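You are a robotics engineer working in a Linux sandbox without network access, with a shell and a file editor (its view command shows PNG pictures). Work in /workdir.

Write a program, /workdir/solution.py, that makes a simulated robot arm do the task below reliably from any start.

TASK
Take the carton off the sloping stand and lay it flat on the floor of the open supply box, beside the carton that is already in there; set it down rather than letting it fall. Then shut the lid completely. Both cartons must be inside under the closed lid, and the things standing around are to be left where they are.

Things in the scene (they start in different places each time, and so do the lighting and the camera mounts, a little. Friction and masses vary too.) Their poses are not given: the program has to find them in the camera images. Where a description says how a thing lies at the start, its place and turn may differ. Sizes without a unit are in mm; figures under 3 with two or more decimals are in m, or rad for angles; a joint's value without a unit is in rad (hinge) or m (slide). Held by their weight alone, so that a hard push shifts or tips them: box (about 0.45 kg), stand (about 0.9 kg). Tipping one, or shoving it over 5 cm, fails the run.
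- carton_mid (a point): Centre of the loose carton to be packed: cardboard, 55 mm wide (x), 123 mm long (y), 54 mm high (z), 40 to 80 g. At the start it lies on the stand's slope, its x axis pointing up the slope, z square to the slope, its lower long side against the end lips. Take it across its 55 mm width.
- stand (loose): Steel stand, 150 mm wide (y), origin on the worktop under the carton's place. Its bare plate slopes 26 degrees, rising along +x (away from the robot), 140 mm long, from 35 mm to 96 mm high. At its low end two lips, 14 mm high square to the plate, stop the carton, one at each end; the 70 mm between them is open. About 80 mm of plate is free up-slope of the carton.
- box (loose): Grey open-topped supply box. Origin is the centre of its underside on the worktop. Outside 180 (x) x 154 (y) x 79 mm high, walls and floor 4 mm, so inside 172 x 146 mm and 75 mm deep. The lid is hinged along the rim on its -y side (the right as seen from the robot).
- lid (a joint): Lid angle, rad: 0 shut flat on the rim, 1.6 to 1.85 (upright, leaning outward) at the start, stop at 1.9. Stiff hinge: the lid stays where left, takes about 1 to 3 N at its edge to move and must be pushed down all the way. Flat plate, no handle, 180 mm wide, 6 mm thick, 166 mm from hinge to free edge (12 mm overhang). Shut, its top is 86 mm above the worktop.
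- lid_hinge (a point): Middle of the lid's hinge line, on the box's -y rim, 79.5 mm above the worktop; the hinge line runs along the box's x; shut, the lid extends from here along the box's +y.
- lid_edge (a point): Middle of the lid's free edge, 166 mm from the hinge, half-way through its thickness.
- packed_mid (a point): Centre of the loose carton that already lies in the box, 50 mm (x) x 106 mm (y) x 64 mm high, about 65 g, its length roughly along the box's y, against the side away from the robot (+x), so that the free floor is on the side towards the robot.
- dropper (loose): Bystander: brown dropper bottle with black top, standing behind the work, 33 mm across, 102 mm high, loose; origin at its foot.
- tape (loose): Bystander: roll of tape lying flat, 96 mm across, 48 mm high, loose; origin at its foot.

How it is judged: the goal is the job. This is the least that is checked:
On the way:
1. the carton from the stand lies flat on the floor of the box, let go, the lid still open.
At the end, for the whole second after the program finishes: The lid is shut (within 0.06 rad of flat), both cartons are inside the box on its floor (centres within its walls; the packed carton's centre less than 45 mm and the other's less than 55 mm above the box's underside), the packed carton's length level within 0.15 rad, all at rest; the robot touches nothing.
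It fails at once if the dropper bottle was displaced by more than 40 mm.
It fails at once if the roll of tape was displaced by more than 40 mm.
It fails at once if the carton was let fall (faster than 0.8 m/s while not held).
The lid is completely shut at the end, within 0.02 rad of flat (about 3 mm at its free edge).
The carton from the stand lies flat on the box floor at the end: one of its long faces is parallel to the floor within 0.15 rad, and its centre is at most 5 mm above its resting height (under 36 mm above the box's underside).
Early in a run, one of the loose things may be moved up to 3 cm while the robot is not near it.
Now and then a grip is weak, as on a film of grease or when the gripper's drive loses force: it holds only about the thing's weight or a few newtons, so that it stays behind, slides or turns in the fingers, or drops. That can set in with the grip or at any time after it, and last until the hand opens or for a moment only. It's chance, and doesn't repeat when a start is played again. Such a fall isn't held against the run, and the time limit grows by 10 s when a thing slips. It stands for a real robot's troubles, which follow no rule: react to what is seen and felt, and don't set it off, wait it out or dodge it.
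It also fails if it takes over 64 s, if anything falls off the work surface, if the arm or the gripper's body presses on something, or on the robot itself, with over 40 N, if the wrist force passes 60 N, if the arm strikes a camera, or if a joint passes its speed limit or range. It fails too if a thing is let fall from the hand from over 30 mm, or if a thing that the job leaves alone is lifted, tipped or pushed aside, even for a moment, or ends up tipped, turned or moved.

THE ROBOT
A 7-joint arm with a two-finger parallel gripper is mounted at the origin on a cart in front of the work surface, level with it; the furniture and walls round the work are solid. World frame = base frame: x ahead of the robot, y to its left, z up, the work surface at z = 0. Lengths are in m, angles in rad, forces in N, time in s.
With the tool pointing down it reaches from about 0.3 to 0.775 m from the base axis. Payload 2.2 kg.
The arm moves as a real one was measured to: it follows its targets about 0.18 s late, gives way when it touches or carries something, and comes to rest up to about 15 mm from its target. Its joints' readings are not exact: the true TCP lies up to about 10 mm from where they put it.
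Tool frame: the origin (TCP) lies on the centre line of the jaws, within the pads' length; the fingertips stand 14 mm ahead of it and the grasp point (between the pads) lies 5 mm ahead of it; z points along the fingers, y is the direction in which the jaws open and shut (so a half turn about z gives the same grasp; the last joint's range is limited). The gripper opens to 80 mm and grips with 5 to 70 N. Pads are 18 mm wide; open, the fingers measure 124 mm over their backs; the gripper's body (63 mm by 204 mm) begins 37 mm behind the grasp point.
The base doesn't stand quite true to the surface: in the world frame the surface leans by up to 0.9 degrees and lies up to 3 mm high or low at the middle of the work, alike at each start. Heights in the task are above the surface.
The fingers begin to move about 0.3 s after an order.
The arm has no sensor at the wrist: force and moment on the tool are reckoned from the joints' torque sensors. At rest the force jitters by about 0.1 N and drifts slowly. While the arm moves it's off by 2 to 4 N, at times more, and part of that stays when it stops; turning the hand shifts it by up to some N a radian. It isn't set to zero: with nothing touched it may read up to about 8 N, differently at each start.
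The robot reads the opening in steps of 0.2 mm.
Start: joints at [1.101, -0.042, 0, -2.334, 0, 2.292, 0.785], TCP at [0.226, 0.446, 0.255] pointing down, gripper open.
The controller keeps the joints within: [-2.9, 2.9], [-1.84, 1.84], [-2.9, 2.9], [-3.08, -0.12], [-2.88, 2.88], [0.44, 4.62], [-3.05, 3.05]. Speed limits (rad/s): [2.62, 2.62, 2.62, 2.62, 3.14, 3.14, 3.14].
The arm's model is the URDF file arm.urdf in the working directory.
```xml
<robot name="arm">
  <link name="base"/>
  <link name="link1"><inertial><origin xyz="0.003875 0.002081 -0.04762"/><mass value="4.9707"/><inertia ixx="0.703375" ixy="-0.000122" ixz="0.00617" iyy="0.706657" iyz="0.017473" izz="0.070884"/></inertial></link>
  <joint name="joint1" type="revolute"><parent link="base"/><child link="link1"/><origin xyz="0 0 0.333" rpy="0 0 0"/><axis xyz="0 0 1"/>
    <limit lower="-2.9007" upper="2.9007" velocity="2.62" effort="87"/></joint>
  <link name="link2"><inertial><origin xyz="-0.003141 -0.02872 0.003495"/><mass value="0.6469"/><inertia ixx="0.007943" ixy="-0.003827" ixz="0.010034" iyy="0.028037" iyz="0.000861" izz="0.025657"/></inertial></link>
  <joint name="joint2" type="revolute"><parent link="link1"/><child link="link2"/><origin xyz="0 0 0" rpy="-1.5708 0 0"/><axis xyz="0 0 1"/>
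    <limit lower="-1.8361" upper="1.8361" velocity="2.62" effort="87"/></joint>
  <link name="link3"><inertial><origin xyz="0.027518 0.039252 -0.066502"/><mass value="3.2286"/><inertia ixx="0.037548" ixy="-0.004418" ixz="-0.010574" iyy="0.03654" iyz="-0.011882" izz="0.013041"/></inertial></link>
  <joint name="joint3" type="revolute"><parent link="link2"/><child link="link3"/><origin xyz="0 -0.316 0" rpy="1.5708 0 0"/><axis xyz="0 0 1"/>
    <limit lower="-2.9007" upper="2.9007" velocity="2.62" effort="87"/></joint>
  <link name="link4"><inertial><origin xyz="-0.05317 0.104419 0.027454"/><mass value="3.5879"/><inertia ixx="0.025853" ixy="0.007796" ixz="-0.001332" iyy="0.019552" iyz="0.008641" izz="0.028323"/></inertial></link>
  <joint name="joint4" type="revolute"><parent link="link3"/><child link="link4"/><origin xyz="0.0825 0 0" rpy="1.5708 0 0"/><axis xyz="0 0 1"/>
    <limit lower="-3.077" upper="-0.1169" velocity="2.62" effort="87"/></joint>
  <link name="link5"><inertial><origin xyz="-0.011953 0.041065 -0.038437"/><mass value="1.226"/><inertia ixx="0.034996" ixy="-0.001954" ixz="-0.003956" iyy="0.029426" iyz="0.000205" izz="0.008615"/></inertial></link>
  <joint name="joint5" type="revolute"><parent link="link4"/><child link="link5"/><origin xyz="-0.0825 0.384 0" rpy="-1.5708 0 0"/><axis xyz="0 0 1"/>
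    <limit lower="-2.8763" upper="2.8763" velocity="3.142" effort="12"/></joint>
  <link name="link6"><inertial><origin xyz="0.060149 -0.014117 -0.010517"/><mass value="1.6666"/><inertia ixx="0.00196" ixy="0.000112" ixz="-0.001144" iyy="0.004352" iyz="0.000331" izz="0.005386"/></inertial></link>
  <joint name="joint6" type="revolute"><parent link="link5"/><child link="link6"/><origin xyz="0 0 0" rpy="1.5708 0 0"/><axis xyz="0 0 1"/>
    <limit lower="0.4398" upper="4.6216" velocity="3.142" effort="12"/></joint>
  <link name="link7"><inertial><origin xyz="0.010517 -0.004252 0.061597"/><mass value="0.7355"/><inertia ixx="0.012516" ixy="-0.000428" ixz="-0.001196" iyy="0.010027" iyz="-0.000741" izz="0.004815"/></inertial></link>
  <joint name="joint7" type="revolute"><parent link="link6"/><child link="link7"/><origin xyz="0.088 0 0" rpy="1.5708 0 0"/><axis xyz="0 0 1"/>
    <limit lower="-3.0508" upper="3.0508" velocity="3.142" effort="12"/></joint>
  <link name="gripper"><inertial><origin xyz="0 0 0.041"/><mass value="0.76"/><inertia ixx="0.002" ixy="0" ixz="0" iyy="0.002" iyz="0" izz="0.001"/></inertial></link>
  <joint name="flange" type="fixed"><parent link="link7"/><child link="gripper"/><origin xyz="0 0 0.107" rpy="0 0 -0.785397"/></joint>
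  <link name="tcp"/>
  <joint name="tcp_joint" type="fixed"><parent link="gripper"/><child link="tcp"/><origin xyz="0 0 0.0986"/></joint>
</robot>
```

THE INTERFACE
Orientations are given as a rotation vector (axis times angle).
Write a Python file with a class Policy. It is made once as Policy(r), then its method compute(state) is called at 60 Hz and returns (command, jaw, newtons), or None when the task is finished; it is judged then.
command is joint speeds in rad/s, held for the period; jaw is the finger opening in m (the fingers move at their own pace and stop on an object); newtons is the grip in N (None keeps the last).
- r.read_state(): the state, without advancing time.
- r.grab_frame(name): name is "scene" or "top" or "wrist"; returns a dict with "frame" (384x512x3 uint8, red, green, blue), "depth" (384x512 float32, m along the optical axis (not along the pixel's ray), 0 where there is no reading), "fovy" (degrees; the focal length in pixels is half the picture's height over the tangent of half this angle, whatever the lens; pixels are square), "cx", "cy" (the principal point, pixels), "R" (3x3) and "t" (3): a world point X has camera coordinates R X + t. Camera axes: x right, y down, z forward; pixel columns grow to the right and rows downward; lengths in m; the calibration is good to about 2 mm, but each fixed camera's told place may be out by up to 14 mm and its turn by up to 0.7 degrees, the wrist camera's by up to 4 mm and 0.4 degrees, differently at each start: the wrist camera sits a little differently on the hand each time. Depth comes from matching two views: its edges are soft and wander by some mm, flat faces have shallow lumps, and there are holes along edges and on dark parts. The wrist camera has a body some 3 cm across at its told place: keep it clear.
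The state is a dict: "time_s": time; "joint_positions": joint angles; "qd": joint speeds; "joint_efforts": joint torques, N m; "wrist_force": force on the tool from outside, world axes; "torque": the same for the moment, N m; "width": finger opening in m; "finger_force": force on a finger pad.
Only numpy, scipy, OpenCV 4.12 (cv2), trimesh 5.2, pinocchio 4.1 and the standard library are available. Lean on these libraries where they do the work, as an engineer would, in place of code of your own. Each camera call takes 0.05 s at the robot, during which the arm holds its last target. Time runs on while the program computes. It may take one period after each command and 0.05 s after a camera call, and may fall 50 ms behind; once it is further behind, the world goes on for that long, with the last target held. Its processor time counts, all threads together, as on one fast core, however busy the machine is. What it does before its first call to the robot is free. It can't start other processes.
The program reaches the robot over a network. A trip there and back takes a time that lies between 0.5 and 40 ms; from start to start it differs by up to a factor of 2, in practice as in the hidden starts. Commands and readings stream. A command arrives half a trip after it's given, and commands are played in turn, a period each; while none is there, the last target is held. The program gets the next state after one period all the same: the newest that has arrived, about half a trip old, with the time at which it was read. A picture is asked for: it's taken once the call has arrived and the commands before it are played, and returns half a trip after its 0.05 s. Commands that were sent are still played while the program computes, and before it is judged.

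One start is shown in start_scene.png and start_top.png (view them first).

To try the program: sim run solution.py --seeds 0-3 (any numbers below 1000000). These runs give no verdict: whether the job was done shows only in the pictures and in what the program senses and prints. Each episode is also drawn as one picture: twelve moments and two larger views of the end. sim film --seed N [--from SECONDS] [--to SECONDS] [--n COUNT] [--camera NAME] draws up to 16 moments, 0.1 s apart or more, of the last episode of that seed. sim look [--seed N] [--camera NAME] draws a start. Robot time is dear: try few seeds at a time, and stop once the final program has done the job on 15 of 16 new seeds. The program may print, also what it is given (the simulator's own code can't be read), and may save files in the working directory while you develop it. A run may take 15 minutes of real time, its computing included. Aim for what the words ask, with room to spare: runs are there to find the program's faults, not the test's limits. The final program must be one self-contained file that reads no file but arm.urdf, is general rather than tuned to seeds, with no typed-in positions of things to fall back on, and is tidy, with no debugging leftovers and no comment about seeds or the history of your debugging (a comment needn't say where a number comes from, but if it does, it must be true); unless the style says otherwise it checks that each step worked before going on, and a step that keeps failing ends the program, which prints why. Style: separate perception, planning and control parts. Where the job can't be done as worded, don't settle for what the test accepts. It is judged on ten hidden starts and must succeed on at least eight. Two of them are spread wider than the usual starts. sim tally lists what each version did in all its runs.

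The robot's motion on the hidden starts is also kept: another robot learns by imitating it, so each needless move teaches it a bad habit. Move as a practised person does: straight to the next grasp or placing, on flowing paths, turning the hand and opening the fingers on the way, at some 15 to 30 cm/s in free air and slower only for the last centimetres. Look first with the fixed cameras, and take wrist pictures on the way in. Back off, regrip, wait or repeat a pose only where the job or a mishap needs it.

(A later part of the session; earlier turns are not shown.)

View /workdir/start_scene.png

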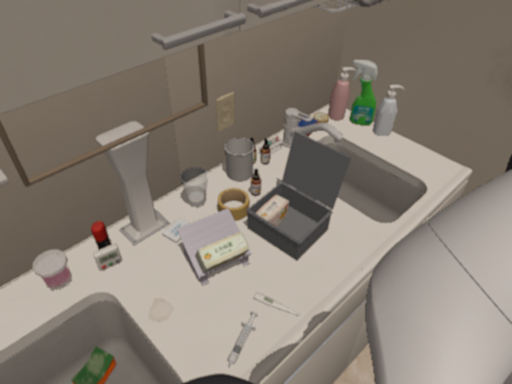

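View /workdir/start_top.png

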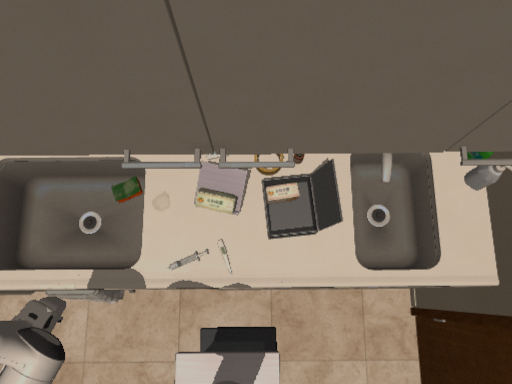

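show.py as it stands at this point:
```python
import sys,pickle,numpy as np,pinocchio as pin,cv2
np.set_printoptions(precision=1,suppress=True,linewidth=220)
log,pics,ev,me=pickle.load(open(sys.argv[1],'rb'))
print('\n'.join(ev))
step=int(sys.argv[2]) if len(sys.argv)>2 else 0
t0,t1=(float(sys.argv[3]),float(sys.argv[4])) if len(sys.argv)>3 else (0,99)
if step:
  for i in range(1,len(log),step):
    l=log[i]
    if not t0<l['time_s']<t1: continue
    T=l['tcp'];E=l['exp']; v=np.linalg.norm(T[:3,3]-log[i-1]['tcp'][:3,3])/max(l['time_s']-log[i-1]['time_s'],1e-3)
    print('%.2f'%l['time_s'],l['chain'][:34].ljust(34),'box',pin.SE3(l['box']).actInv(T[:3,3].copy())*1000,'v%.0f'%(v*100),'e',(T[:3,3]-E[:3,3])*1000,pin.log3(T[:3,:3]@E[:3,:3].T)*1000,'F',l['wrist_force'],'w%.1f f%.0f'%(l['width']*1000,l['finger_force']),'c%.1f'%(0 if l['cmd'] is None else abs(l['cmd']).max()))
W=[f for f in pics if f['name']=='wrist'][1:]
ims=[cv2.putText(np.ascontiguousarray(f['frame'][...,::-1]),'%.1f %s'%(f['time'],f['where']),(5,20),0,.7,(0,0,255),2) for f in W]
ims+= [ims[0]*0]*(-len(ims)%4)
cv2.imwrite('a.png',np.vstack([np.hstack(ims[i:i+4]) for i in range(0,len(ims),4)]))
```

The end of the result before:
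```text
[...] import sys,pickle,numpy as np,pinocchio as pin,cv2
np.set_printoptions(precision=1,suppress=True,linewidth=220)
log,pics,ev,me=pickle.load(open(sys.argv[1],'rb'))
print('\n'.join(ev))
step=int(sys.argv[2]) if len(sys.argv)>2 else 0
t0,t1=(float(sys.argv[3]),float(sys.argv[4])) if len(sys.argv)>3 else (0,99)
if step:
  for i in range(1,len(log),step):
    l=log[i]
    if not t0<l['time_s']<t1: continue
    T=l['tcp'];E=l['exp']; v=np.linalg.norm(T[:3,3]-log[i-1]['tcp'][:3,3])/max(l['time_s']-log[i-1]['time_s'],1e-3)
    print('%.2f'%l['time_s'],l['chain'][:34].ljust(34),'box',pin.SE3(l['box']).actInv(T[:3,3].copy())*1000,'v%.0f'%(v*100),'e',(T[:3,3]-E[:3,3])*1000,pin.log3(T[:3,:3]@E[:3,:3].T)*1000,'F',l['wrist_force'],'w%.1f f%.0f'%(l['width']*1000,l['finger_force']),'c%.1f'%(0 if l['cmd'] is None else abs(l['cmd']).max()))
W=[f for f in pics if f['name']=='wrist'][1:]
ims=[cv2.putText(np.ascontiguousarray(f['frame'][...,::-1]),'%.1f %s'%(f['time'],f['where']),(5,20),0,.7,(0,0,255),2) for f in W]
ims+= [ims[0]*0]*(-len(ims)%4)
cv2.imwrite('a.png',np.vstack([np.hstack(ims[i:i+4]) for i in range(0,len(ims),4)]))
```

```bash
cd /workdir && python show.py d/r_19980_2681.pkl 4 9.0 16.2 | tail -n +10 | cut -c1-190; sim film --seed 102 --from 9.7 --to 11.2 --n 16 --camera top
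```

View /workdir/a.png

```text
9.03 shut_lid/move/wait                 box [-25.1 -17.8 232.9] v19 e [-0.1  1.4 -3.4] [ 6.8 13.3  0.4] F [ 0.6  0.1 -0.5] w50.6 f0 c0.5
9.09 shut_lid/move/wait                 box [-21.1 -28.9 240.4] v22 e [ 1.1  0.5 -3.6] [ 6.7 13.6  2. ] F [ 2.2 -0.3 -1.4] w44.2 f0 c0.5
9.16 shut_lid/move/wait                 box [-17.  -41.  247.9] v23 e [ 2.3 -0.5 -3.1] [ 5.5 11.9  3.3] F [ 2.9 -0.2 -1.2] w37.6 f0 c0.4
9.22 shut_lid/move/wait                 box [-13.5 -53.6 255.2] v22 e [ 2.9 -1.4 -2.3] [3.9 9.9 3.8] F [ 2.  -0.6 -0.9] w30.9 f0 c0.4
9.29 shut_lid/move/wait                 box [-11.  -66.2 262.3] v22 e [ 2.9 -2.  -1.6] [2.5 8.3 3.8] F [ 2.7 -1.4  0.1] w24.3 f0 c0.4
9.36 shut_lid/move/wait                 box [ -9.6 -78.5 268.8] v21 e [ 2.4 -2.2 -1. ] [2.1 7.1 3. ] F [ 2.2 -1.2 -0.4] w17.5 f0 c0.4
9.43 shut_lid/move/wait                 box [ -9.2 -90.7 274.2] v20 e [ 1.7 -1.8 -0.6] [3.  6.1 1.7] F [ 1.6 -0.6 -1.1] w10.8 f0 c0.4
9.49 shut_lid/move/wait                 box [  -9.2 -103.   278. ] v19 e [ 0.9 -1.2 -0.3] [4.1 5.3 0.6] F [ 1.4 -1.1 -0. ] w4.2 f0 c0.4
9.56 shut_lid/move/wait                 box [  -9.3 -115.6  279.9] v19 e [ 0.5 -0.8 -0.2] [4.4 4.6 0.5] F [1.1 0.  0.1] w1.1 f0 c0.5
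9.62 shut_lid/move/wait                 box [  -9.3 -128.   279.5] v18 e [ 0.4 -0.8 -0.2] [3.5 3.8 1.1] F [ 1.1 -1.2  0.2] w0.4 f0 c0.4
9.69 shut_lid/move/wait                 box [  -9.4 -139.3  276.5] v17 e [ 0.2 -1.  -0.3] [2.7 4.4 2.2] F [ 1.5 -0.8  1.7] w0.4 f0 c0.4
9.76 shut_lid/move/wait                 box [  -9.6 -148.5  271. ] v16 e [ 0.2 -1.4 -0.5] [1.1 4.2 3.3] F [ 2.2 -1.3  1.8] w0.4 f0 c0.7
9.82 shut_lid/move/wait                 box [  -9.7 -154.7  263.7] v14 e [ 0.1 -1.9 -0.7] [-1.6  1.9  3.6] F [ 1.8 -1.4  1.5] w0.4 f0 c0.9
9.89 shut_lid/move/wait                 box [  -9.5 -157.7  256. ] v12 e [ 0.3 -2.3 -0.8] [-5.4 -3.1  2.4] F [ 1.5 -2.1  1. ] w0.4 f0 c0.4
9.96 shut_lid/move/wait                 box [  -9.6 -157.   249.3] v10 e [ 0.3 -2.1 -0.9] [-8.5 -8.2  1.4] F [ 1.3 -1.4  0.2] w0.4 f0 c0.2
10.03 shut_lid/move/wait                 box [  -9.7 -153.   244.7] v9 e [ 0.2 -1.2 -1. ] [ -9.5 -11.5  -0.1] F [ 0.9 -1.7 -0.2] w0.4 f0 c0.2
10.09 shut_lid/move/wait                 box [  -9.8 -146.7  241.9] v11 e [ 0.1  0.2 -0.9] [ -8.3 -12.2  -1. ] F [ 1.7 -1.5 -1.2] w0.4 f0 c0.2
10.16 shut_lid/move/wait                 box [ -10.  -139.1  240.7] v11 e [-0.1  1.7 -0.7] [ -5.6 -10.6  -1.5] F [ 2.1 -3.8  0.6] w0.4 f1 c0.2
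10.22 shut_lid/move/wait                 box [ -10.  -132.9  241.4] v9 e [-0.2  1.2  1. ] [-6.3 -9.7 -1.8] F [ 1.7 -4.2  0.2] w0.4 f1 c0.2
10.29 shut_lid/move/wait                 box [ -10.3 -126.7  242.1] v9 e [-0.5  0.1  2.5] [-6.6 -8.7 -2.5] F [ 1.4 -4.2  1.3] w0.4 f1 c0.3
10.36 shut_lid/move/wait                 box [ -10.3 -120.5  242.3] v9 e [-0.5 -1.2  3.7] [-7.3 -9.6 -3.2] F [ 1.2 -4.6  2.3] w0.4 f1 c0.3
10.43 shut_lid/move/wait                 box [ -10.2 -113.8  241.8] v11 e [-0.4 -2.2  4.5] [ -7.2 -11.   -3.9] F [ 1.8 -4.6  1.9] w0.4 f1 c0.3
10.49 shut_lid/move/wait                 box [ -10. -106.  240.] v13 e [-0.2 -2.5  4.5] [ -6.3 -11.4  -4. ] F [ 2.  -5.   2.7] w0.4 f1 c0.3
10.56 shut_lid/move/wait                 box [ -9.8 -97.  237. ] v15 e [-0.1 -2.2  3.8] [ -5.  -10.9  -3.7] F [ 2.1 -5.1  3.1] w0.4 f1 c0.3
10.62 shut_lid/move/wait                 box [ -9.7 -87.3 233.1] v16 e [ 0.1 -1.5  2.6] [-4.1 -9.5 -3.1] F [ 1.5 -4.2  2.2] w0.4 f1 c0.2
10.69 shut_lid/move/wait                 box [ -9.6 -77.4 229. ] v16 e [ 0.1 -0.6  1.4] [-3.5 -7.7 -2.5] F [ 1.5 -4.   2.5] w0.4 f1 c0.2
10.76 shut_lid/move/wait                 box [ -9.5 -67.7 225. ] v15 e [ 0.2 -0.   0.5] [-2.8 -6.3 -2.3] F [ 2.4 -3.8  2.2] w0.4 f1 c0.2
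10.82 shut_lid/move/wait                 box [ -9.4 -58.5 221.3] v15 e [0.3 0.2 0.2] [-1.9 -5.5 -2.6] F [ 2.5 -4.   1.9] w0.4 f1 c0.3
10.89 shut_lid/move/wait                 box [ -9.4 -49.7 217.6] v14 e [0.3 0.  0.3] [-0.9 -4.8 -2.9] F [ 2.6 -3.8  2.2] w0.4 f1 c0.3
10.96 shut_lid/move/wait                 box [ -9.6 -41.1 213.1] v15 e [ 0.1 -0.2  0.4] [-0.1 -3.7 -2.9] F [ 2.  -3.6  2.2] w0.4 f1 c0.3
11.03 shut_lid/move/wait                 box [ -9.8 -32.7 208. ] v14 e [-0.1 -0.6  0.4] [-0.2 -2.1 -2.4] F [-4.  -6.6 48.3] w0.4 f2 c0.3
11.09 shut_lid/move/wait                 box [ -8.7 -27.6 208.9] v8 e [ 1.  -3.7  7.1] [-6.3 -3.3  0.4] F [-4.7 -5.6 27.2] w0.4 f1 c0.4
11.16                                    box [ -8.4 -22.7 209.4] v7 e [ 1.3 -6.6 14. ] [-10.1  -3.    1.5] F [-2.4 -6.2 23.3] w0.4 f1 c0.2
11.22                                    box [ -8.4 -17.7 209.9] v8 e [ 1.3 -8.8 21. ] [-12.3  -4.1   0.9] F [-4.3 -6.  31.7] w0.4 f1 c0.4
11.29                                    box [ -8.4 -12.9 210.5] v7 e [ 1.4 -9.  26.1] [-13.6  -7.6  -0.4] F [-2.2 -4.4 28.9] w0.4 f0 c1.5
11.36                                    box [ -8.3  -9.8 211. ] v4 e [ 1.3 -6.9 27.2] [-14.3 -11.3  -0.7] F [-0.7 -3.9 24.9] w0.4 f0 c0.4
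11.43                                    box [ -8.3  -9.1 211.1] v1 e [ 0.9 -3.3 23.5] [-11.3 -10.5  -0.8] F [ 2.2 -2.3 19.1] w0.4 f0 c0.4
11.49 shut_lid/overlook_lid/move/wait    box [ -8.5  -9.8 210.9] v1 e [ 0.2  1.3 16.9] [-6.4 -8.2 -0.1] F [ 3.1 -1.3 17.8] w0.4 f1 c0.2
11.56 shut_lid/overlook_lid/move/wait    box [ -8.5 -11.1 210.4] v2 e [-0.1  5.  10.4] [-2.6 -2.7  2.4] F [-0.  -0.8 21.1] w0.4 f1 c0.4
11.62 shut_lid/overlook_lid/move/wait    box [ -8.5 -13.3 210.1] v4 e [-0.3  6.3  5.4] [0.4 2.5 2.4] F [ 0.1  0.4 17. ] w0.4 f1 c0.7
11.69 shut_lid/overlook_lid/move/wait    box [ -8.6 -16.  210.1] v4 e [-0.3  5.3  1.3] [0.9 3.  1.9] F [3.7 0.2 8.5] w0.4 f0 c0.5
11.76 shut_lid/overlook_lid/move/wait    box [ -9.2 -17.8 210.2] v2 e [-0.8  3.8 -4.1] [1.3 2.6 0.7] F [ 2.5 -0.5  3.2] w0.4 f0 c0.7
11.82 shut_lid/overlook_lid/move/wait    box [-10.  -18.5 210.8] v2 e [ -1.6   2.2 -11.6] [ 3.5  4.1 -1.5] F [ 1.8 -1.3 -0.9] w0.4 f0 c0.7
11.89 shut_lid/overlook_lid/arrive/wait  box [-10.6 -18.1 214.1] v8 e [ -2.3   1.1 -18.4] [ 6.9  9.  -4.3] F [ 1.5 -1.2 -2.5] w0.4 f0 c0.7
11.96 shut_lid/overlook_lid/arrive/wait  box [-10.3 -17.1 222.4] v16 e [ -2.    0.1 -21.9] [ 9.8 14.2 -5.3] F [ 1.6 -1.9 -4.1] w0.4 f0 c0.5
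12.03 shut_lid/overlook_lid/arrive/wait  box [ -9.  -15.7 235.5] v22 e [ -0.7  -0.5 -21. ] [11.5 16.9 -4.8] F [ 1.4 -2.2 -2.7] w0.4 f0 c0.2
12.09 shut_lid/overlook_lid/arrive/wait  box [ -7.5 -14.2 251.3] v24 e [  0.7  -0.9 -16.5] [11.4 16.9 -3. ] F [ 0.9 -3.3 -2.2] w0.4 f1 c0.1
12.16 shut_lid/overlook_lid/arrive/wait  box [ -6.7 -12.8 266.2] v21 e [  1.6  -1.1 -10.5] [10.  14.7 -1.3] F [ 2.1 -2.9 -0.2] w0.4 f0 c0.2
12.22 shut_lid/overlook_lid/move/wait    box [ -6.3 -11.3 277.6] v15 e [ 2.  -0.7 -5. ] [ 7.1 10.8  1.3] F [ 2.3 -2.2  0.7] w0.4 f0 c0.6
12.35 shut_lid/move/wait                 box [-10.3 -53.8 287.5] v4 e [ 2.1  0.1 -0.5] [1.3 0.9 5. ] F [ 1.4 -2.5 -0.7] w0.4 f0 c0.2
12.42 shut_lid/move/wait                 box [-10.5 -53.3 288.3] v1 e [ 2.   0.1 -0.7] [ 0.4 -0.4  5.7] F [ 1.4 -2.6 -0.6] w0.4 f0 c0.3
12.48 shut_lid/move/wait                 box [-11.4 -52.1 286.8] v4 e [ 1.  -0.  -2.6] [1.2 2.1 4.3] F [ 1.3 -2.7  0. ] w0.4 f0 c0.3
12.55 shut_lid/move/wait                 box [-12.1 -49.1 284.2] v7 e [ 0.3 -0.3 -4.8] [1.6 3.7 2.7] F [ 1.  -3.3 -0. ] w0.4 f0 c0.3
12.62 shut_lid/move/wait                 box [-12.  -43.  281.2] v12 e [ 0.2 -0.5 -6.6] [0.9 3.2 1.6] F [ 1.2 -2.8 -0.3] w0.4 f0 c0.3
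12.68 shut_lid/move/wait                 box [-11.6 -34.1 278.2] v16 e [ 0.1 -0.3 -7.4] [-0.2  1.9  0.3] F [ 1.8 -2.7  0.8] w0.4 f0 c0.1
12.75 shut_lid/move/wait                 box [-11.1 -23.3 275.5] v17 e [ 0.1  0.3 -7.3] [-1.2  0.5 -1.5] F [ 1.2 -2.6 -0.1] w0.4 f0 c0.3
12.82 shut_lid/move/wait                 box [-10.8 -13.3 273.7] v14 e [-0.   1.6 -6.6] [-0.9 -0.9 -4.5] F [ 1.2 -1.3  0.1] w0.4 f0 c2.0
12.88 shut_lid/move/wait                 box [-10.6  -7.6 273.8] v5 e [-0.1  2.8 -5.6] [-0.3 -1.4 -6.8] F [-0.  -0.3 -1.3] w0.4 f0 c0.5
12.95 shut_lid/move/wait                 box [-10.4  -7.9 275.5] v5 e [-0.2  3.4 -4.5] [ 0.8  0.6 -5.9] F [ 1.  -0.1 -1.1] w0.4 f0 c0.4
13.02 shut_lid/move/wait                 box [-10.7 -13.3 278.1] v11 e [-0.8  3.8 -3.2] [ 3.7  5.4 -2.2] F [ 0.9  0.6 -0.3] w0.4 f0 c0.3
13.08 shut_lid/move/wait                 box [-10.5 -22.6 280.4] v16 e [-0.8  3.7 -1.9] [6.8 8.8 2.3] F [ 1.7  0.4 -0.2] w0.4 f0 c0.6
13.15 shut_lid/move/wait                 box [ -9.8 -34.3 281.3] v18 e [-0.2  3.  -0.9] [8.6 9.2 5.6] F [ 1.  -0.5  1.3] w0.4 f0 c0.4
13.22 shut_lid/move/wait                 box [ -9.3 -46.5 279.5] v19 e [ 0.3  1.7 -0.6] [8.6 9.6 7.4] F [ 0.9 -0.5  1.4] w0.4 f0 c0.5
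13.28 shut_lid/move/wait                 box [ -9.  -57.8 274.7] v18 e [ 0.6  0.3 -1. ] [7.1 9.3 7.8] F [ 1.1 -1.   1.7] w0.4 f0 c0.6
13.35 shut_lid/move/wait                 box [ -8.9 -66.6 267.5] v16 e [ 0.8 -0.9 -1.9] [4.7 7.1 7.3] F [ 1.5 -1.1  0.2] w0.4 f0 c0.5
13.42 shut_lid/move/wait                 box [ -8.5 -72.1 259.3] v14 e [ 1.3 -1.5 -2.7] [2.1 2.1 6.1] F [ 2.4 -2.2  0.1] w0.4 f0 c0.4
13.48 shut_lid/move/wait                 box [ -8.4 -73.7 251.3] v11 e [ 1.5 -1.4 -3.2] [ 0.3 -3.   3.8] F [ 1.6 -2.1  1.1] w0.4 f0 c0.2
13.55 shut_lid/move/wait                 box [ -8.9 -71.9 244.9] v10 e [ 1.  -0.9 -3.2] [-0.6 -6.2  1.7] F [ 1.  -1.8  0.7] w0.4 f0 c0.2
13.62 shut_lid/move/wait                 box [ -9.8 -67.6 240.3] v10 e [ 0.1 -0.1 -2.6] [-0.6 -7.  -0.5] F [ 1.  -1.6  0.3] w0.4 f0 c0.2
13.68 shut_lid/move/wait                 box [-10.1 -61.8 236.5] v11 e [-0.3  0.7 -2.1] [-0.  -6.2 -2.2] F [ 0.7 -2.1  0.5] w0.4 f0 c0.2
13.75 shut_lid/move/wait                 box [-10.2 -55.7 233. ] v10 e [-0.4  1.1 -1.4] [ 0.5 -5.1 -3. ] F [ 0.6 -3.2  1.3] w0.4 f1 c0.2
13.82 shut_lid/move/wait                 box [ -9.9 -50.2 230.1] v9 e [-0.1  0.2 -0. ] [-0.3 -5.1 -3.1] F [ 1.4 -3.6  2.4] w0.4 f1 c0.3
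13.88 shut_lid/move/wait                 box [ -9.8 -44.7 227. ] v10 e [-0.  -0.9  1.5] [-1.4 -5.1 -2.9] F [ 1.6 -3.5  2.2] w0.4 f1 c0.3
13.95 shut_lid/move/wait                 box [ -9.9 -38.6 223.2] v11 e [-0.1 -1.8  2.9] [-2.6 -6.  -3. ] F [ 2.2 -3.7  3.3] w0.4 f1 c0.3
14.02 shut_lid/move/wait                 box [-10.1 -31.7 218.5] v13 e [-0.4 -2.1  3.8] [-3.2 -7.  -3.3] F [ 1.9 -4.   2.6] w0.4 f1 c0.3
14.08 shut_lid/move/wait                 box [-10.4 -24.3 212.9] v15 e [-0.6 -1.8  4.1] [-3.1 -7.5 -3.4] F [ 1.3 -3.2  2.4] w0.4 f1 c0.3
14.15 shut_lid/move/wait                 box [-10.5 -16.7 206.4] v15 e [-0.8 -1.   3.8] [-2.7 -7.  -3. ] F [ 1.7 -3.8  2.9] w0.4 f1 c0.3
14.22 shut_lid/move/wait                 box [-10.6  -9.4 199.1] v15 e [-0.9 -0.2  3. ] [-2.3 -5.6 -2.2] F [ 1.2 -3.2  2.8] w0.4 f1 c0.3
14.28 shut_lid/move/wait                 box [-10.5  -2.7 191.3] v15 e [-0.8  0.4  2. ] [-2.  -3.9 -1.4] F [ 1.2 -1.8  3. ] w0.4 f1 c0.3
14.35 shut_lid/move/wait                 box [-10.3   3.2 183.4] v15 e [-0.6  0.7  1.1] [-1.5 -2.5 -0.9] F [ 1.4 -3.2  2.4] w0.4 f1 c0.3
14.42 shut_lid/move/wait                 box [-10.1   8.4 175.5] v14 e [-0.4  0.7  0.5] [-1.  -1.5 -0.7] F [ 2.  -3.4  3. ] w0.4 f1 c0.3
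14.48 shut_lid/move/wait                 box [ -9.9  13.  167.7] v13 e [-0.1  0.5  0.1] [-0.6 -0.8 -0.7] F [ 2.1 -1.6  3.4] w0.4 f1 c0.3
14.55 shut_lid/move/wait                 box [ -9.7  17.2 160. ] v13 e [ 0.1  0.3 -0. ] [-0.2 -0.5 -0.9] F [ 2.  -1.8  3.7] w0.4 f1 c0.3
14.62 shut_lid/move/wait                 box [ -9.5  21.1 152.3] v13 e [0.2 0.3 0. ] [ 0.2 -0.3 -1. ] F [ 2.2 -1.7  3.3] w0.4 f1 c0.3
14.68 shut_lid/wait                      box [ -9.4  24.9 144.4] v13 e [0.3 0.7 0.1] [ 0.6 -0.1 -0.9] F [ 2.2 -1.   3. ] w0.4 f1 c0.3
14.75 shut_lid/wait                      box [ -9.4  28.4 136.4] v13 e [0.4 1.3 0.1] [ 1.1  0.1 -0.5] F [ 1.6 -1.4  4.1] w0.4 f1 c0.2
14.82 shut_lid/wait                      box [ -9.3  31.4 128.4] v13 e [ 0.4  2.  -0.2] [ 1.4  0.3 -0. ] F [ 2.  -0.9  3.8] w0.4 f1 c0.2
14.88 shut_lid/wait                      box [ -9.3  33.6 120.7] v12 e [ 0.4  2.5 -0.6] [1.5 0.7 0.5] F [ 1.6 -1.6  2.5] w0.4 f1 c0.1
14.95 shut_lid/wait                      box [ -9.3  35.1 113.9] v10 e [ 0.4  2.8 -1.1] [1.7 1.5 0.8] F [ 1.5 -1.4  2.1] w0.4 f1 c0.1
15.02 shut_lid/wait                      box [ -9.5  35.8 108.6] v7 e [ 0.3  2.7 -1.4] [1.8 2.2 1.1] F [ 1.8 -0.9  1.4] w0.4 f1 c0.2
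15.08 shut_lid/wait                      box [ -9.7  36.  104.8] v5 e [ 0.1  2.4 -1.4] [2.  2.6 1.7] F [ 1.9 -0.8  1.3] w0.4 f1 c0.1
15.15 shut_lid/wait                      box [-10.   35.7 102.1] v4 e [-0.1  2.  -1.1] [2.4 2.7 1.5] F [ 1.7 -0.4  1.5] w0.4 f1 c0.1
15.22 shut_lid/wait                      box [-10.2  35.3 100.1] v3 e [-0.3  1.5 -0.6] [2.6 2.7 0.9] F [ 1.9 -0.5  1.8] w0.4 f1 c0.1
15.28 shut_lid/wait                      box [-10.4  35.   98.5] v2 e [-0.4  1.1  0. ] [2.5 2.5 0.8] F [ 1.8 -0.2  1.9] w0.4 f1 c0.1
15.35 shut_lid/wait                      box [-10.3  34.9  97.5] v1 e [-0.3  1.   1.2] [2.  1.6 1.5] F [-2.1 -0.4  8.6] w0.4 f4 c0.1
15.42 shut_lid/move/wait                 box [-10.1  34.8  97.6] v0 e [-0.2  0.9  3.3] [1.1 1.  2.5] F [-1.   0.4  7.6] w0.4 f4 c0.1
15.48 shut_lid/move/wait                 box [-10.1  34.9  97.5] v0 e [-0.2  1.   5. ] [0.4 1.1 2.6] F [-1.6  0.2  8. ] w0.4 f4 c0.5
15.55 shut_lid/move/wait                 box [-10.   34.8  97.6] v0 e [-0.1  0.9  5.9] [-0.1  0.7  2.2] F [-1.4 -0.2  6.8] w0.4 f3 c0.8
15.62 shut_lid/move/wait                 box [-9.9 34.8 97.7] v1 e [0.1 0.8 4.7] [-0.3  0.   2. ] F [ 0.4 -0.7  1.4] w0.4 f1 c0.7
15.68 shut_lid/move/wait                 box [-9.7 34.5 99. ] v3 e [0.2 0.3 1.3] [-1.  -2.1  1.4] F [ 1.5 -1.8 -1.4] w0.4 f0 c0.6
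15.75 shut_lid/arrive/wait               box [-10.   34.2 103.1] v8 e [-0.1 -0.1 -2.8] [-1.6 -4.3  0.7] F [ 1.5 -1.6 -2.1] w0.4 f0 c0.9
15.82 shut_lid/arrive/wait               box [-10.6  33.7 111.1] v14 e [-0.8 -0.6 -5.7] [-1.  -3.1 -0.3] F [ 1.9 -2.4 -2.6] w0.4 f0 c0.6
15.88 shut_lid/arrive/wait               box [-11.3  33.  122.3] v19 e [-1.6 -1.3 -6.6] [ 0.1  0.9 -1.6] F [ 2.5 -1.5 -1.4] w0.4 f0 c0.3
15.95 shut_lid/arrive/wait               box [-11.9  32.5 135.8] v21 e [-2.2 -1.7 -5.4] [ 1.2  5.5 -2.6] F [ 2.  -0.6 -0.9] w0.4 f0 c0.1
16.02 shut_lid/arrive/wait               box [-11.7  32.3 149.2] v19 e [-2.  -1.8 -2.5] [ 1.7  8.2 -2.7] F [ 1.2 -0.7  0. ] w0.4 f0 c0.2
picture: /workdir/pics/part_2_102.png
```

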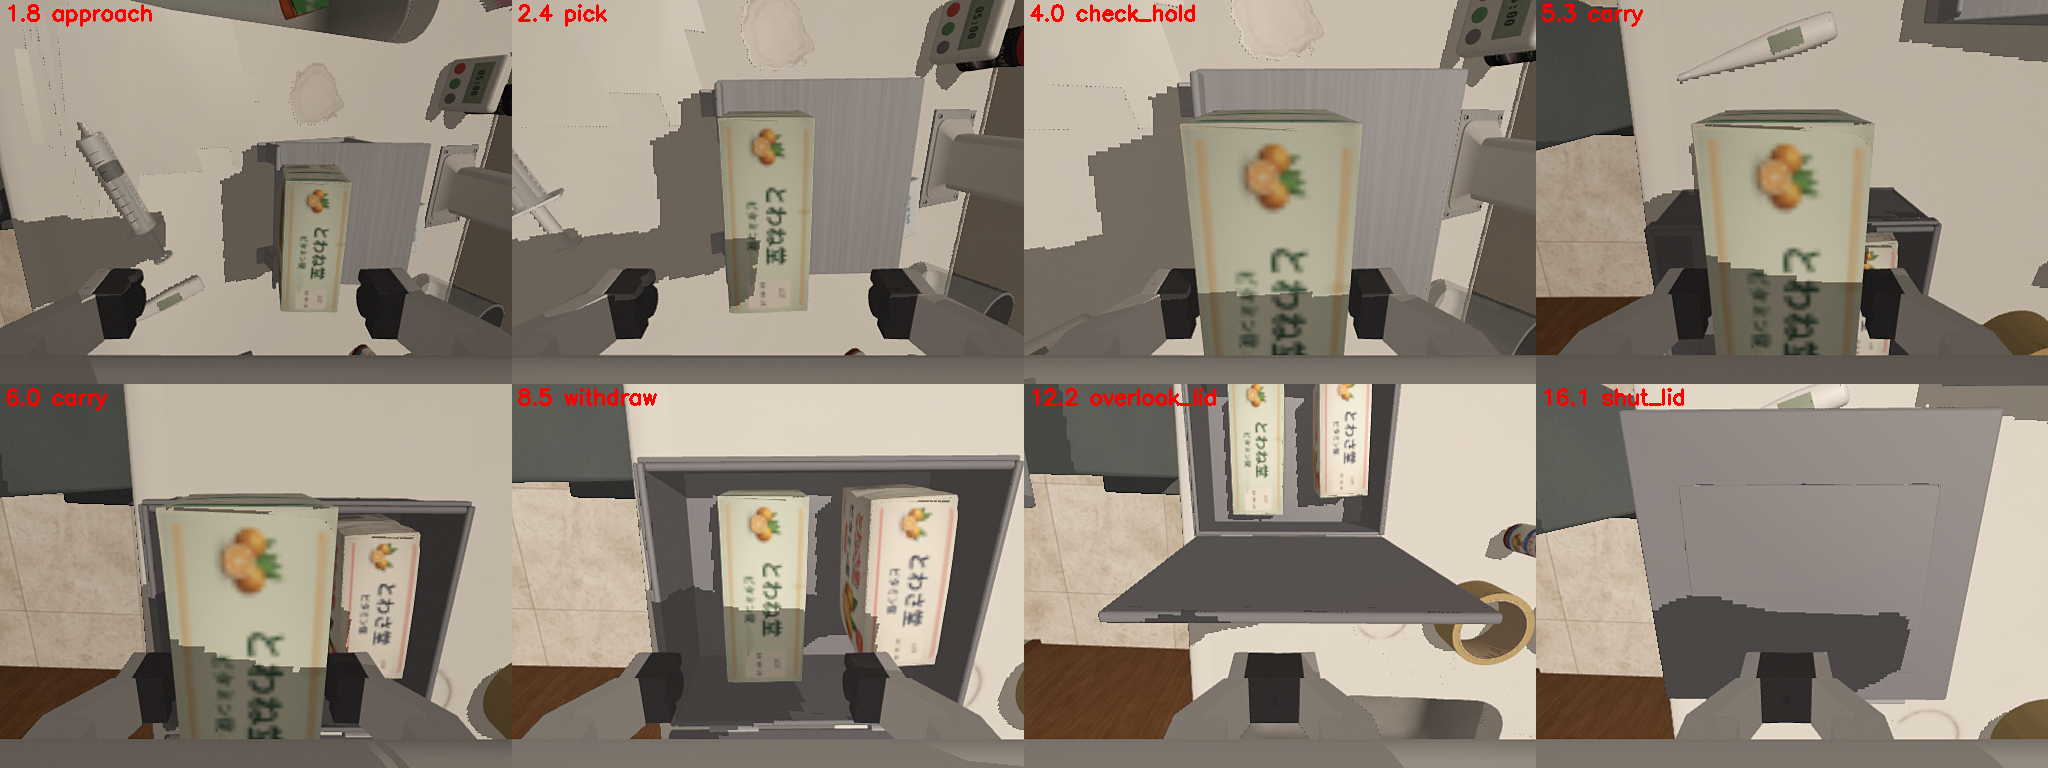

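View /workdir/pics/part_2_102.png

```bash
cd /workdir && cat summ.py; python summ.py old/r_* 2>&1 | sed -e 's/T[0-9].*lidF/ lidF/' | head -50
```

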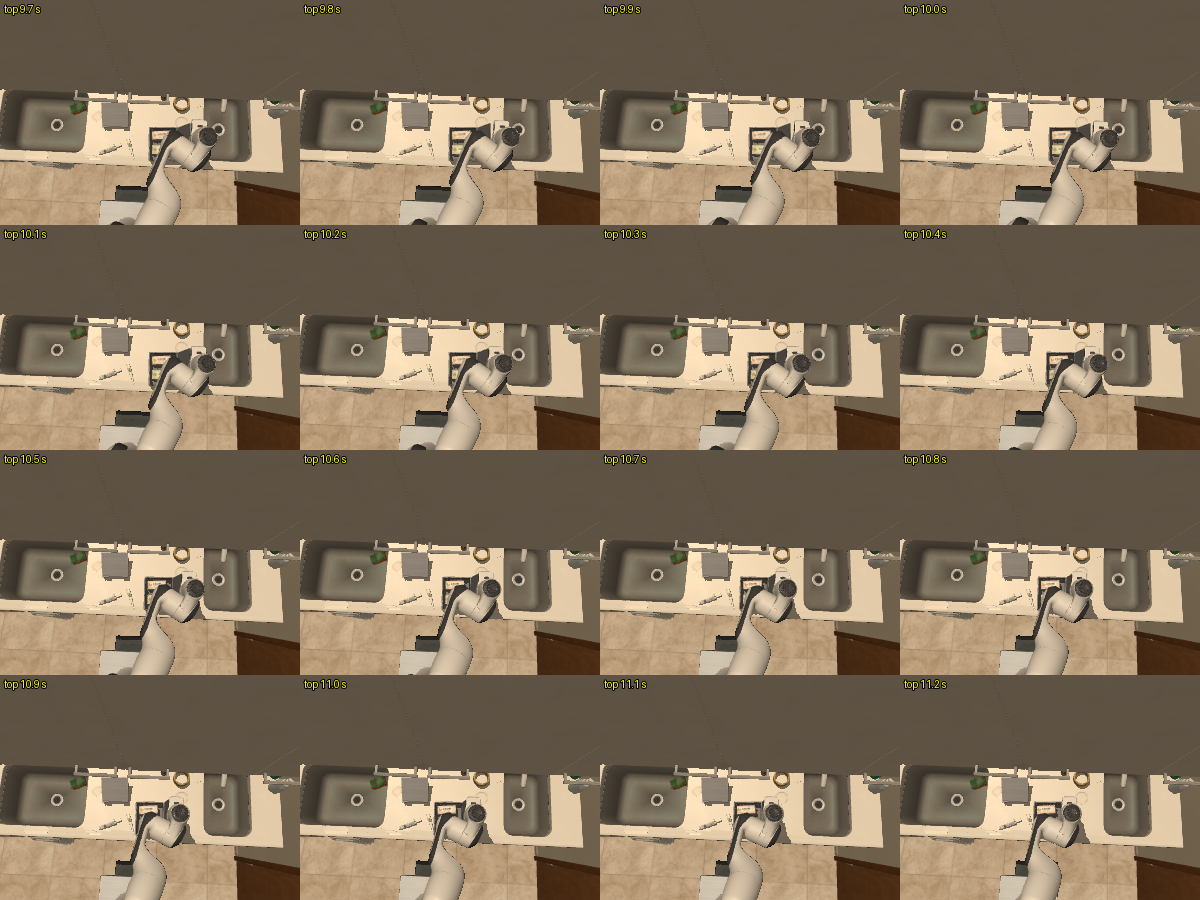

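```text
import sys,pickle,numpy as np,pinocchio as pin,cv2, solution as S
np.set_printoptions(precision=1,suppress=True,linewidth=220)
rows=[]
for fn in sys.argv[1:]:
    log,pics,ev,me=pickle.load(open(fn,'rb'))
    t=np.array([l['time_s'] for l in log]); T=np.array([l['tcp'] for l in log]); F=np.array([l['wrist_force'] for l in log]); ch=[l['chain'] for l in log]
    B=pin.SE3(log[-1]['box']); P=S.to_local(B,T[:,:3,3])*1000
    sd=[i for i,c in enumerate(ch) if 'set_down/press' in c]; lid=[i for i,c in enumerate(ch) if c.startswith('shut') and log[i]['width']<.002 and P[i,2]>125]
    wd=[i for i,c in enumerate(ch) if 'withdraw' in c]
    cmd=np.array([l['cmd'] for l in log[:-1]]); qd=np.array([l['qd'] for l in log])
    W=[f for f in pics if f['name']=='wrist']
    v=S.wrist_view(W[-1],T[-1,:3,:3]@me); sc,fr=S.match_rectangle(v,B*S.pose((0,.006,.0865)),np.array([.18,.166]),.0025,.04,.06)
    s='%s T%.1f cmd%.1f qd%s'%(fn[4:],t[-1],abs(cmd).max(),abs(qd).max(0))
    if sd and lid and wd:
        ins=[i for i in sd[:-4] if P[i,2]<132]
        s+=' xy dev%s Fins%s zdown%.1f Fout%s lidF%s boxshift%s'%(np.ptp(P[ins,:2],axis=0),np.ptp(F[ins],axis=0),P[sd[-1],2],np.ptp(F[wd],axis=0),np.ptp(F[lid],axis=0),B.actInv(fr.translation)*1000-[0,6,86.5])
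    print(s)
    ims=[cv2.resize(f['frame'][...,::-1],(256,192),interpolation=cv2.INTER_AREA) for f in (W[1:] if len(W)<9 else W[-7:])]; ims+=[ims[0]*0]*(7-len(ims)); rows.append(np.hstack(ims))
cv2.imwrite('b.png',np.vstack(rows))
r_18473_1336.pkl  lidF[3.2 5.3 5.4] boxshift[ 0.5 -0.   0. ]
r_18678_1456.pkl  lidF[2.3 5.7 4.9] boxshift[1.3 1.4 0. ]
r_18679_1454.pkl  lidF[3.  6.2 4.5] boxshift[ 1.5 -0.   0. ]
r_18682_1451.pkl  lidF[2.5 5.3 6.2] boxshift[0.5 0.  0. ]
r_18682_1452.pkl  lidF[3.5 5.6 6.9] boxshift[ 0.5 -0.7  0. ]
r_18704_1483.pkl  lidF[3.1 5.7 6.5] boxshift[1. 2. 0.]
r_18704_1486.pkl  lidF[3.  5.8 6.6] boxshift[ 1.  11.3  0. ]
r_19023_1705.pkl  lidF[2.9 4.1 4.6] boxshift[1. 6. 0.]
r_19026_1711.pkl  lidF[3.1 5.2 5.1] boxshift[ 1.3 -1.6  0. ]
r_19029_1710.pkl  lidF[2.5 4.8 6.1] boxshift[ 0.9 -0.8 -0. ]
r_19031_1744.pkl T1.9 cmd1.1 qd[0.7 0.5 0.9 0.6 0.7 0.5 0.2]
r_19033_1709.pkl  lidF[3.  4.9 5.7] boxshift[-0.6 -0.2 -0. ]
r_19050_1752.pkl  lidF[2.6 6.2 6.5] boxshift[ 1.5 -1.   0. ]
r_19051_1763.pkl  lidF[2.5 4.3 5.6] boxshift[ 1.5 -0.   0. ]
r_19053_1755.pkl  lidF[2.9 6.  5.8] boxshift[1. 0. 0.]
r_19217_1940.pkl  lidF[2.7 4.8 5.6] boxshift[1. 9. 0.]
r_19275_2011.pkl  lidF[3.8 5.3 6.3] boxshift[ 1.  -0.6  0. ]
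r_19276_2014.pkl  lidF[2.7 5.8 6.8] boxshift[ 1.3 -0.4  0. ]
r_19281_2012.pkl  lidF[2.4 5.3 4.1] boxshift[ 0.5 -1.   0. ]
r_19289_2013.pkl  lidF[2.4 4.6 6. ] boxshift[0. 0. 0.]
r_19313_2079.pkl T8.9 cmd2.0 qd[1.  0.8 0.9 0.5 0.9 0.7 0.8]
r_19314_2055.pkl  lidF[3.4 4.9 6.2] boxshift[ 1.1 -0.5 -0. ]
r_19317_2069.pkl  lidF[3.6 5.1 5.3] boxshift[ 0.5 -1.   0. ]
r_19318_2052.pkl  lidF[2.8 4.8 5.7] boxshift[ 0.5 -0.5  0. ]
r_19646_2255.pkl  lidF[ 3.5 34.7  6.8] boxshift[-0.5  2.5  0. ]
r_19692_2286.pkl  lidF[3.3 5.7 6.6] boxshift[-0.5  0.   0. ]
r_19692_2287.pkl  lidF[3.8 4.5 5.6] boxshift[ 1.5 -1.   0. ]
r_19692_2289.pkl  lidF[2.8 5.1 5.5] boxshift[ 0.5 -0.6 -0. ]
r_19693_2291.pkl  lidF[3.1 3.8 5. ] boxshift[-0.  0.  0.]
r_19713_2323.pkl  lidF[2.4 3.9 5.5] boxshift[ 1.  -0.2 -0. ]
r_19715_2320.pkl  lidF[2.4 4.6 6.2] boxshift[ 0.5 -1.  -0. ]
r_19843_2493.pkl  lidF[ 3.9 33.4  7.4] boxshift[-1.   2.4  0. ]
```

```bash
cd /workdir && cp solution.py sol_push.py && python - <<'E'
import pickle,glob,numpy as np,solution as S
np.set_printoptions(precision=0,suppress=True,linewidth=200)
import re
for fn in sorted(glob.glob('old/r_*')+glob.glob('d/r_*')):
    log,pics,ev,me=pickle.load(open(fn,'rb'))
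    f=[p for p in pics if p['name']=='scene'][0]
    v=S.fixed_view(f); B=S.pin.SE3(log[-1]['box']); 
    P=v.points[v.valid]; L=S.to_local(B,P)
    # tall things near the new hand envelope
    m=(np.abs(L[:,0])<.16)&(L[:,1]<-.16)&(L[:,1]>-.30)&(L[:,2]>.05)&(L[:,2]<.5)
    m2=(np.abs(L[:,0])<.09)&(L[:,1]>.11)&(L[:,1]<.22)&(L[:,2]>.05)&(L[:,2]<.5)
    print(fn[-14:],B.translation*1000,'yaw%.2f'%S.heading(B),re.findall(r'lid[\d.-]+',ev[0]),'behind zmax',np.percentile(L[m,2],99)*1000//1 if m.sum()>5 else None,'front',(L[m2,1].min()*1000//1,L[m2,2].max()*1000//1) if m2.sum()>5 else None)
E
```

```text
19980_2681.pkl [ 482. -135.    9.] yaw0.03 ['lid1.845'] behind zmax 213.0 front (np.float64(175.0), np.float64(89.0))
18473_1336.pkl [ 490. -218.    8.] yaw0.11 ['lid1.650'] behind zmax 151.0 front None
18678_1456.pkl [ 533. -153.    8.] yaw-0.17 ['lid1.817'] behind zmax None front (np.float64(132.0), np.float64(103.0))
18679_1454.pkl [ 591. -237.    9.] yaw-0.05 ['lid1.716'] behind zmax 149.0 front (np.float64(205.0), np.float64(96.0))
18682_1451.pkl [ 502. -227.   10.] yaw-0.23 ['lid1.753'] behind zmax None front None
18682_1452.pkl [ 629. -244.    8.] yaw-0.16 ['lid1.671'] behind zmax 162.0 front (np.float64(169.0), np.float64(76.0))
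18704_1483.pkl [ 563. -261.   10.] yaw-0.23 ['lid1.800'] behind zmax None front None
18704_1486.pkl [ 528. -146.    8.] yaw-0.08 ['lid1.802'] behind zmax None front (np.float64(172.0), np.float64(101.0))
19023_1705.pkl [ 528. -146.    8.] yaw-0.09 ['lid1.802'] behind zmax None front (np.float64(172.0), np.float64(101.0))
19026_1711.pkl [ 584. -302.    9.] yaw0.16 ['lid1.727'] behind zmax None front None
19029_1710.pkl [ 507. -272.   10.] yaw-0.07 ['lid1.696'] behind zmax None front None
19031_1744.pkl [ 497. -250.   -9.] yaw0.17 ['lid1.820'] behind zmax 178.0 front (np.float64(127.0), np.float64(121.0))
19033_1709.pkl [ 482. -200.   10.] yaw-0.16 ['lid1.782'] behind zmax None front None
19050_1752.pkl [ 488. -304.   11.] yaw-0.19 ['lid1.788'] behind zmax None front None
19051_1763.pkl [ 532. -222.    9.] yaw-0.25 ['lid1.705'] behind zmax None front None
19053_1755.pkl [ 568. -233.    9.] yaw-0.20 ['lid1.712'] behind zmax 155.0 front None
19217_1940.pkl [ 490. -249.    9.] yaw0.17 ['lid1.820'] behind zmax 154.0 front (np.float64(132.0), np.float64(107.0))
19275_2011.pkl [ 567. -222.    9.] yaw0.17 ['lid1.851'] behind zmax 132.0 front (np.float64(152.0), np.float64(83.0))
19276_2014.pkl [ 604. -191.    8.] yaw0.10 ['lid1.725'] behind zmax 155.0 front None
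19281_2012.pkl [ 474. -295.   11.] yaw-0.08 ['lid1.821'] behind zmax None front None
19289_2013.pkl [ 464. -234.    9.] yaw0.05 ['lid1.613'] behind zmax None front None
19313_2079.pkl [ 583. -211.    8.] yaw-0.20 ['lid1.772'] behind zmax 163.0 front None
19314_2055.pkl [ 549. -243.    9.] yaw0.01 ['lid1.748'] behind zmax 150.0 front None
19317_2069.pkl [ 495. -259.    9.] yaw0.24 ['lid1.809'] behind zmax 165.0 front None
19318_2052.pkl [ 522. -155.    9.] yaw0.03 ['lid1.615'] behind zmax None front (np.float64(165.0), np.float64(93.0))
19646_2255.pkl [ 571. -229.    9.] yaw0.16 ['lid1.782'] behind zmax 151.0 front None
19692_2286.pkl [ 476. -152.    8.] yaw-0.21 ['lid1.752'] behind zmax None front None
19692_2287.pkl [ 584. -280.    9.] yaw0.14 ['lid1.739'] behind zmax None front (np.float64(132.0), np.float64(96.0))
19692_2289.pkl [ 560. -132.    9.] yaw-0.15 ['lid1.684'] behind zmax None front None
19693_2291.pkl [ 546. -230.    8.] yaw-0.17 ['lid1.672'] behind zmax None front None
19713_2323.pkl [ 532. -189.    8.] yaw0.22 ['lid1.687'] behind zmax 144.0 front None
19715_2320.pkl [ 558. -145.    9.] yaw-0.15 ['lid1.704'] behind zmax None front None
19843_2493.pkl [ 571. -229.    9.] yaw0.17 ['lid1.782'] behind zmax 151.0 front None
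```

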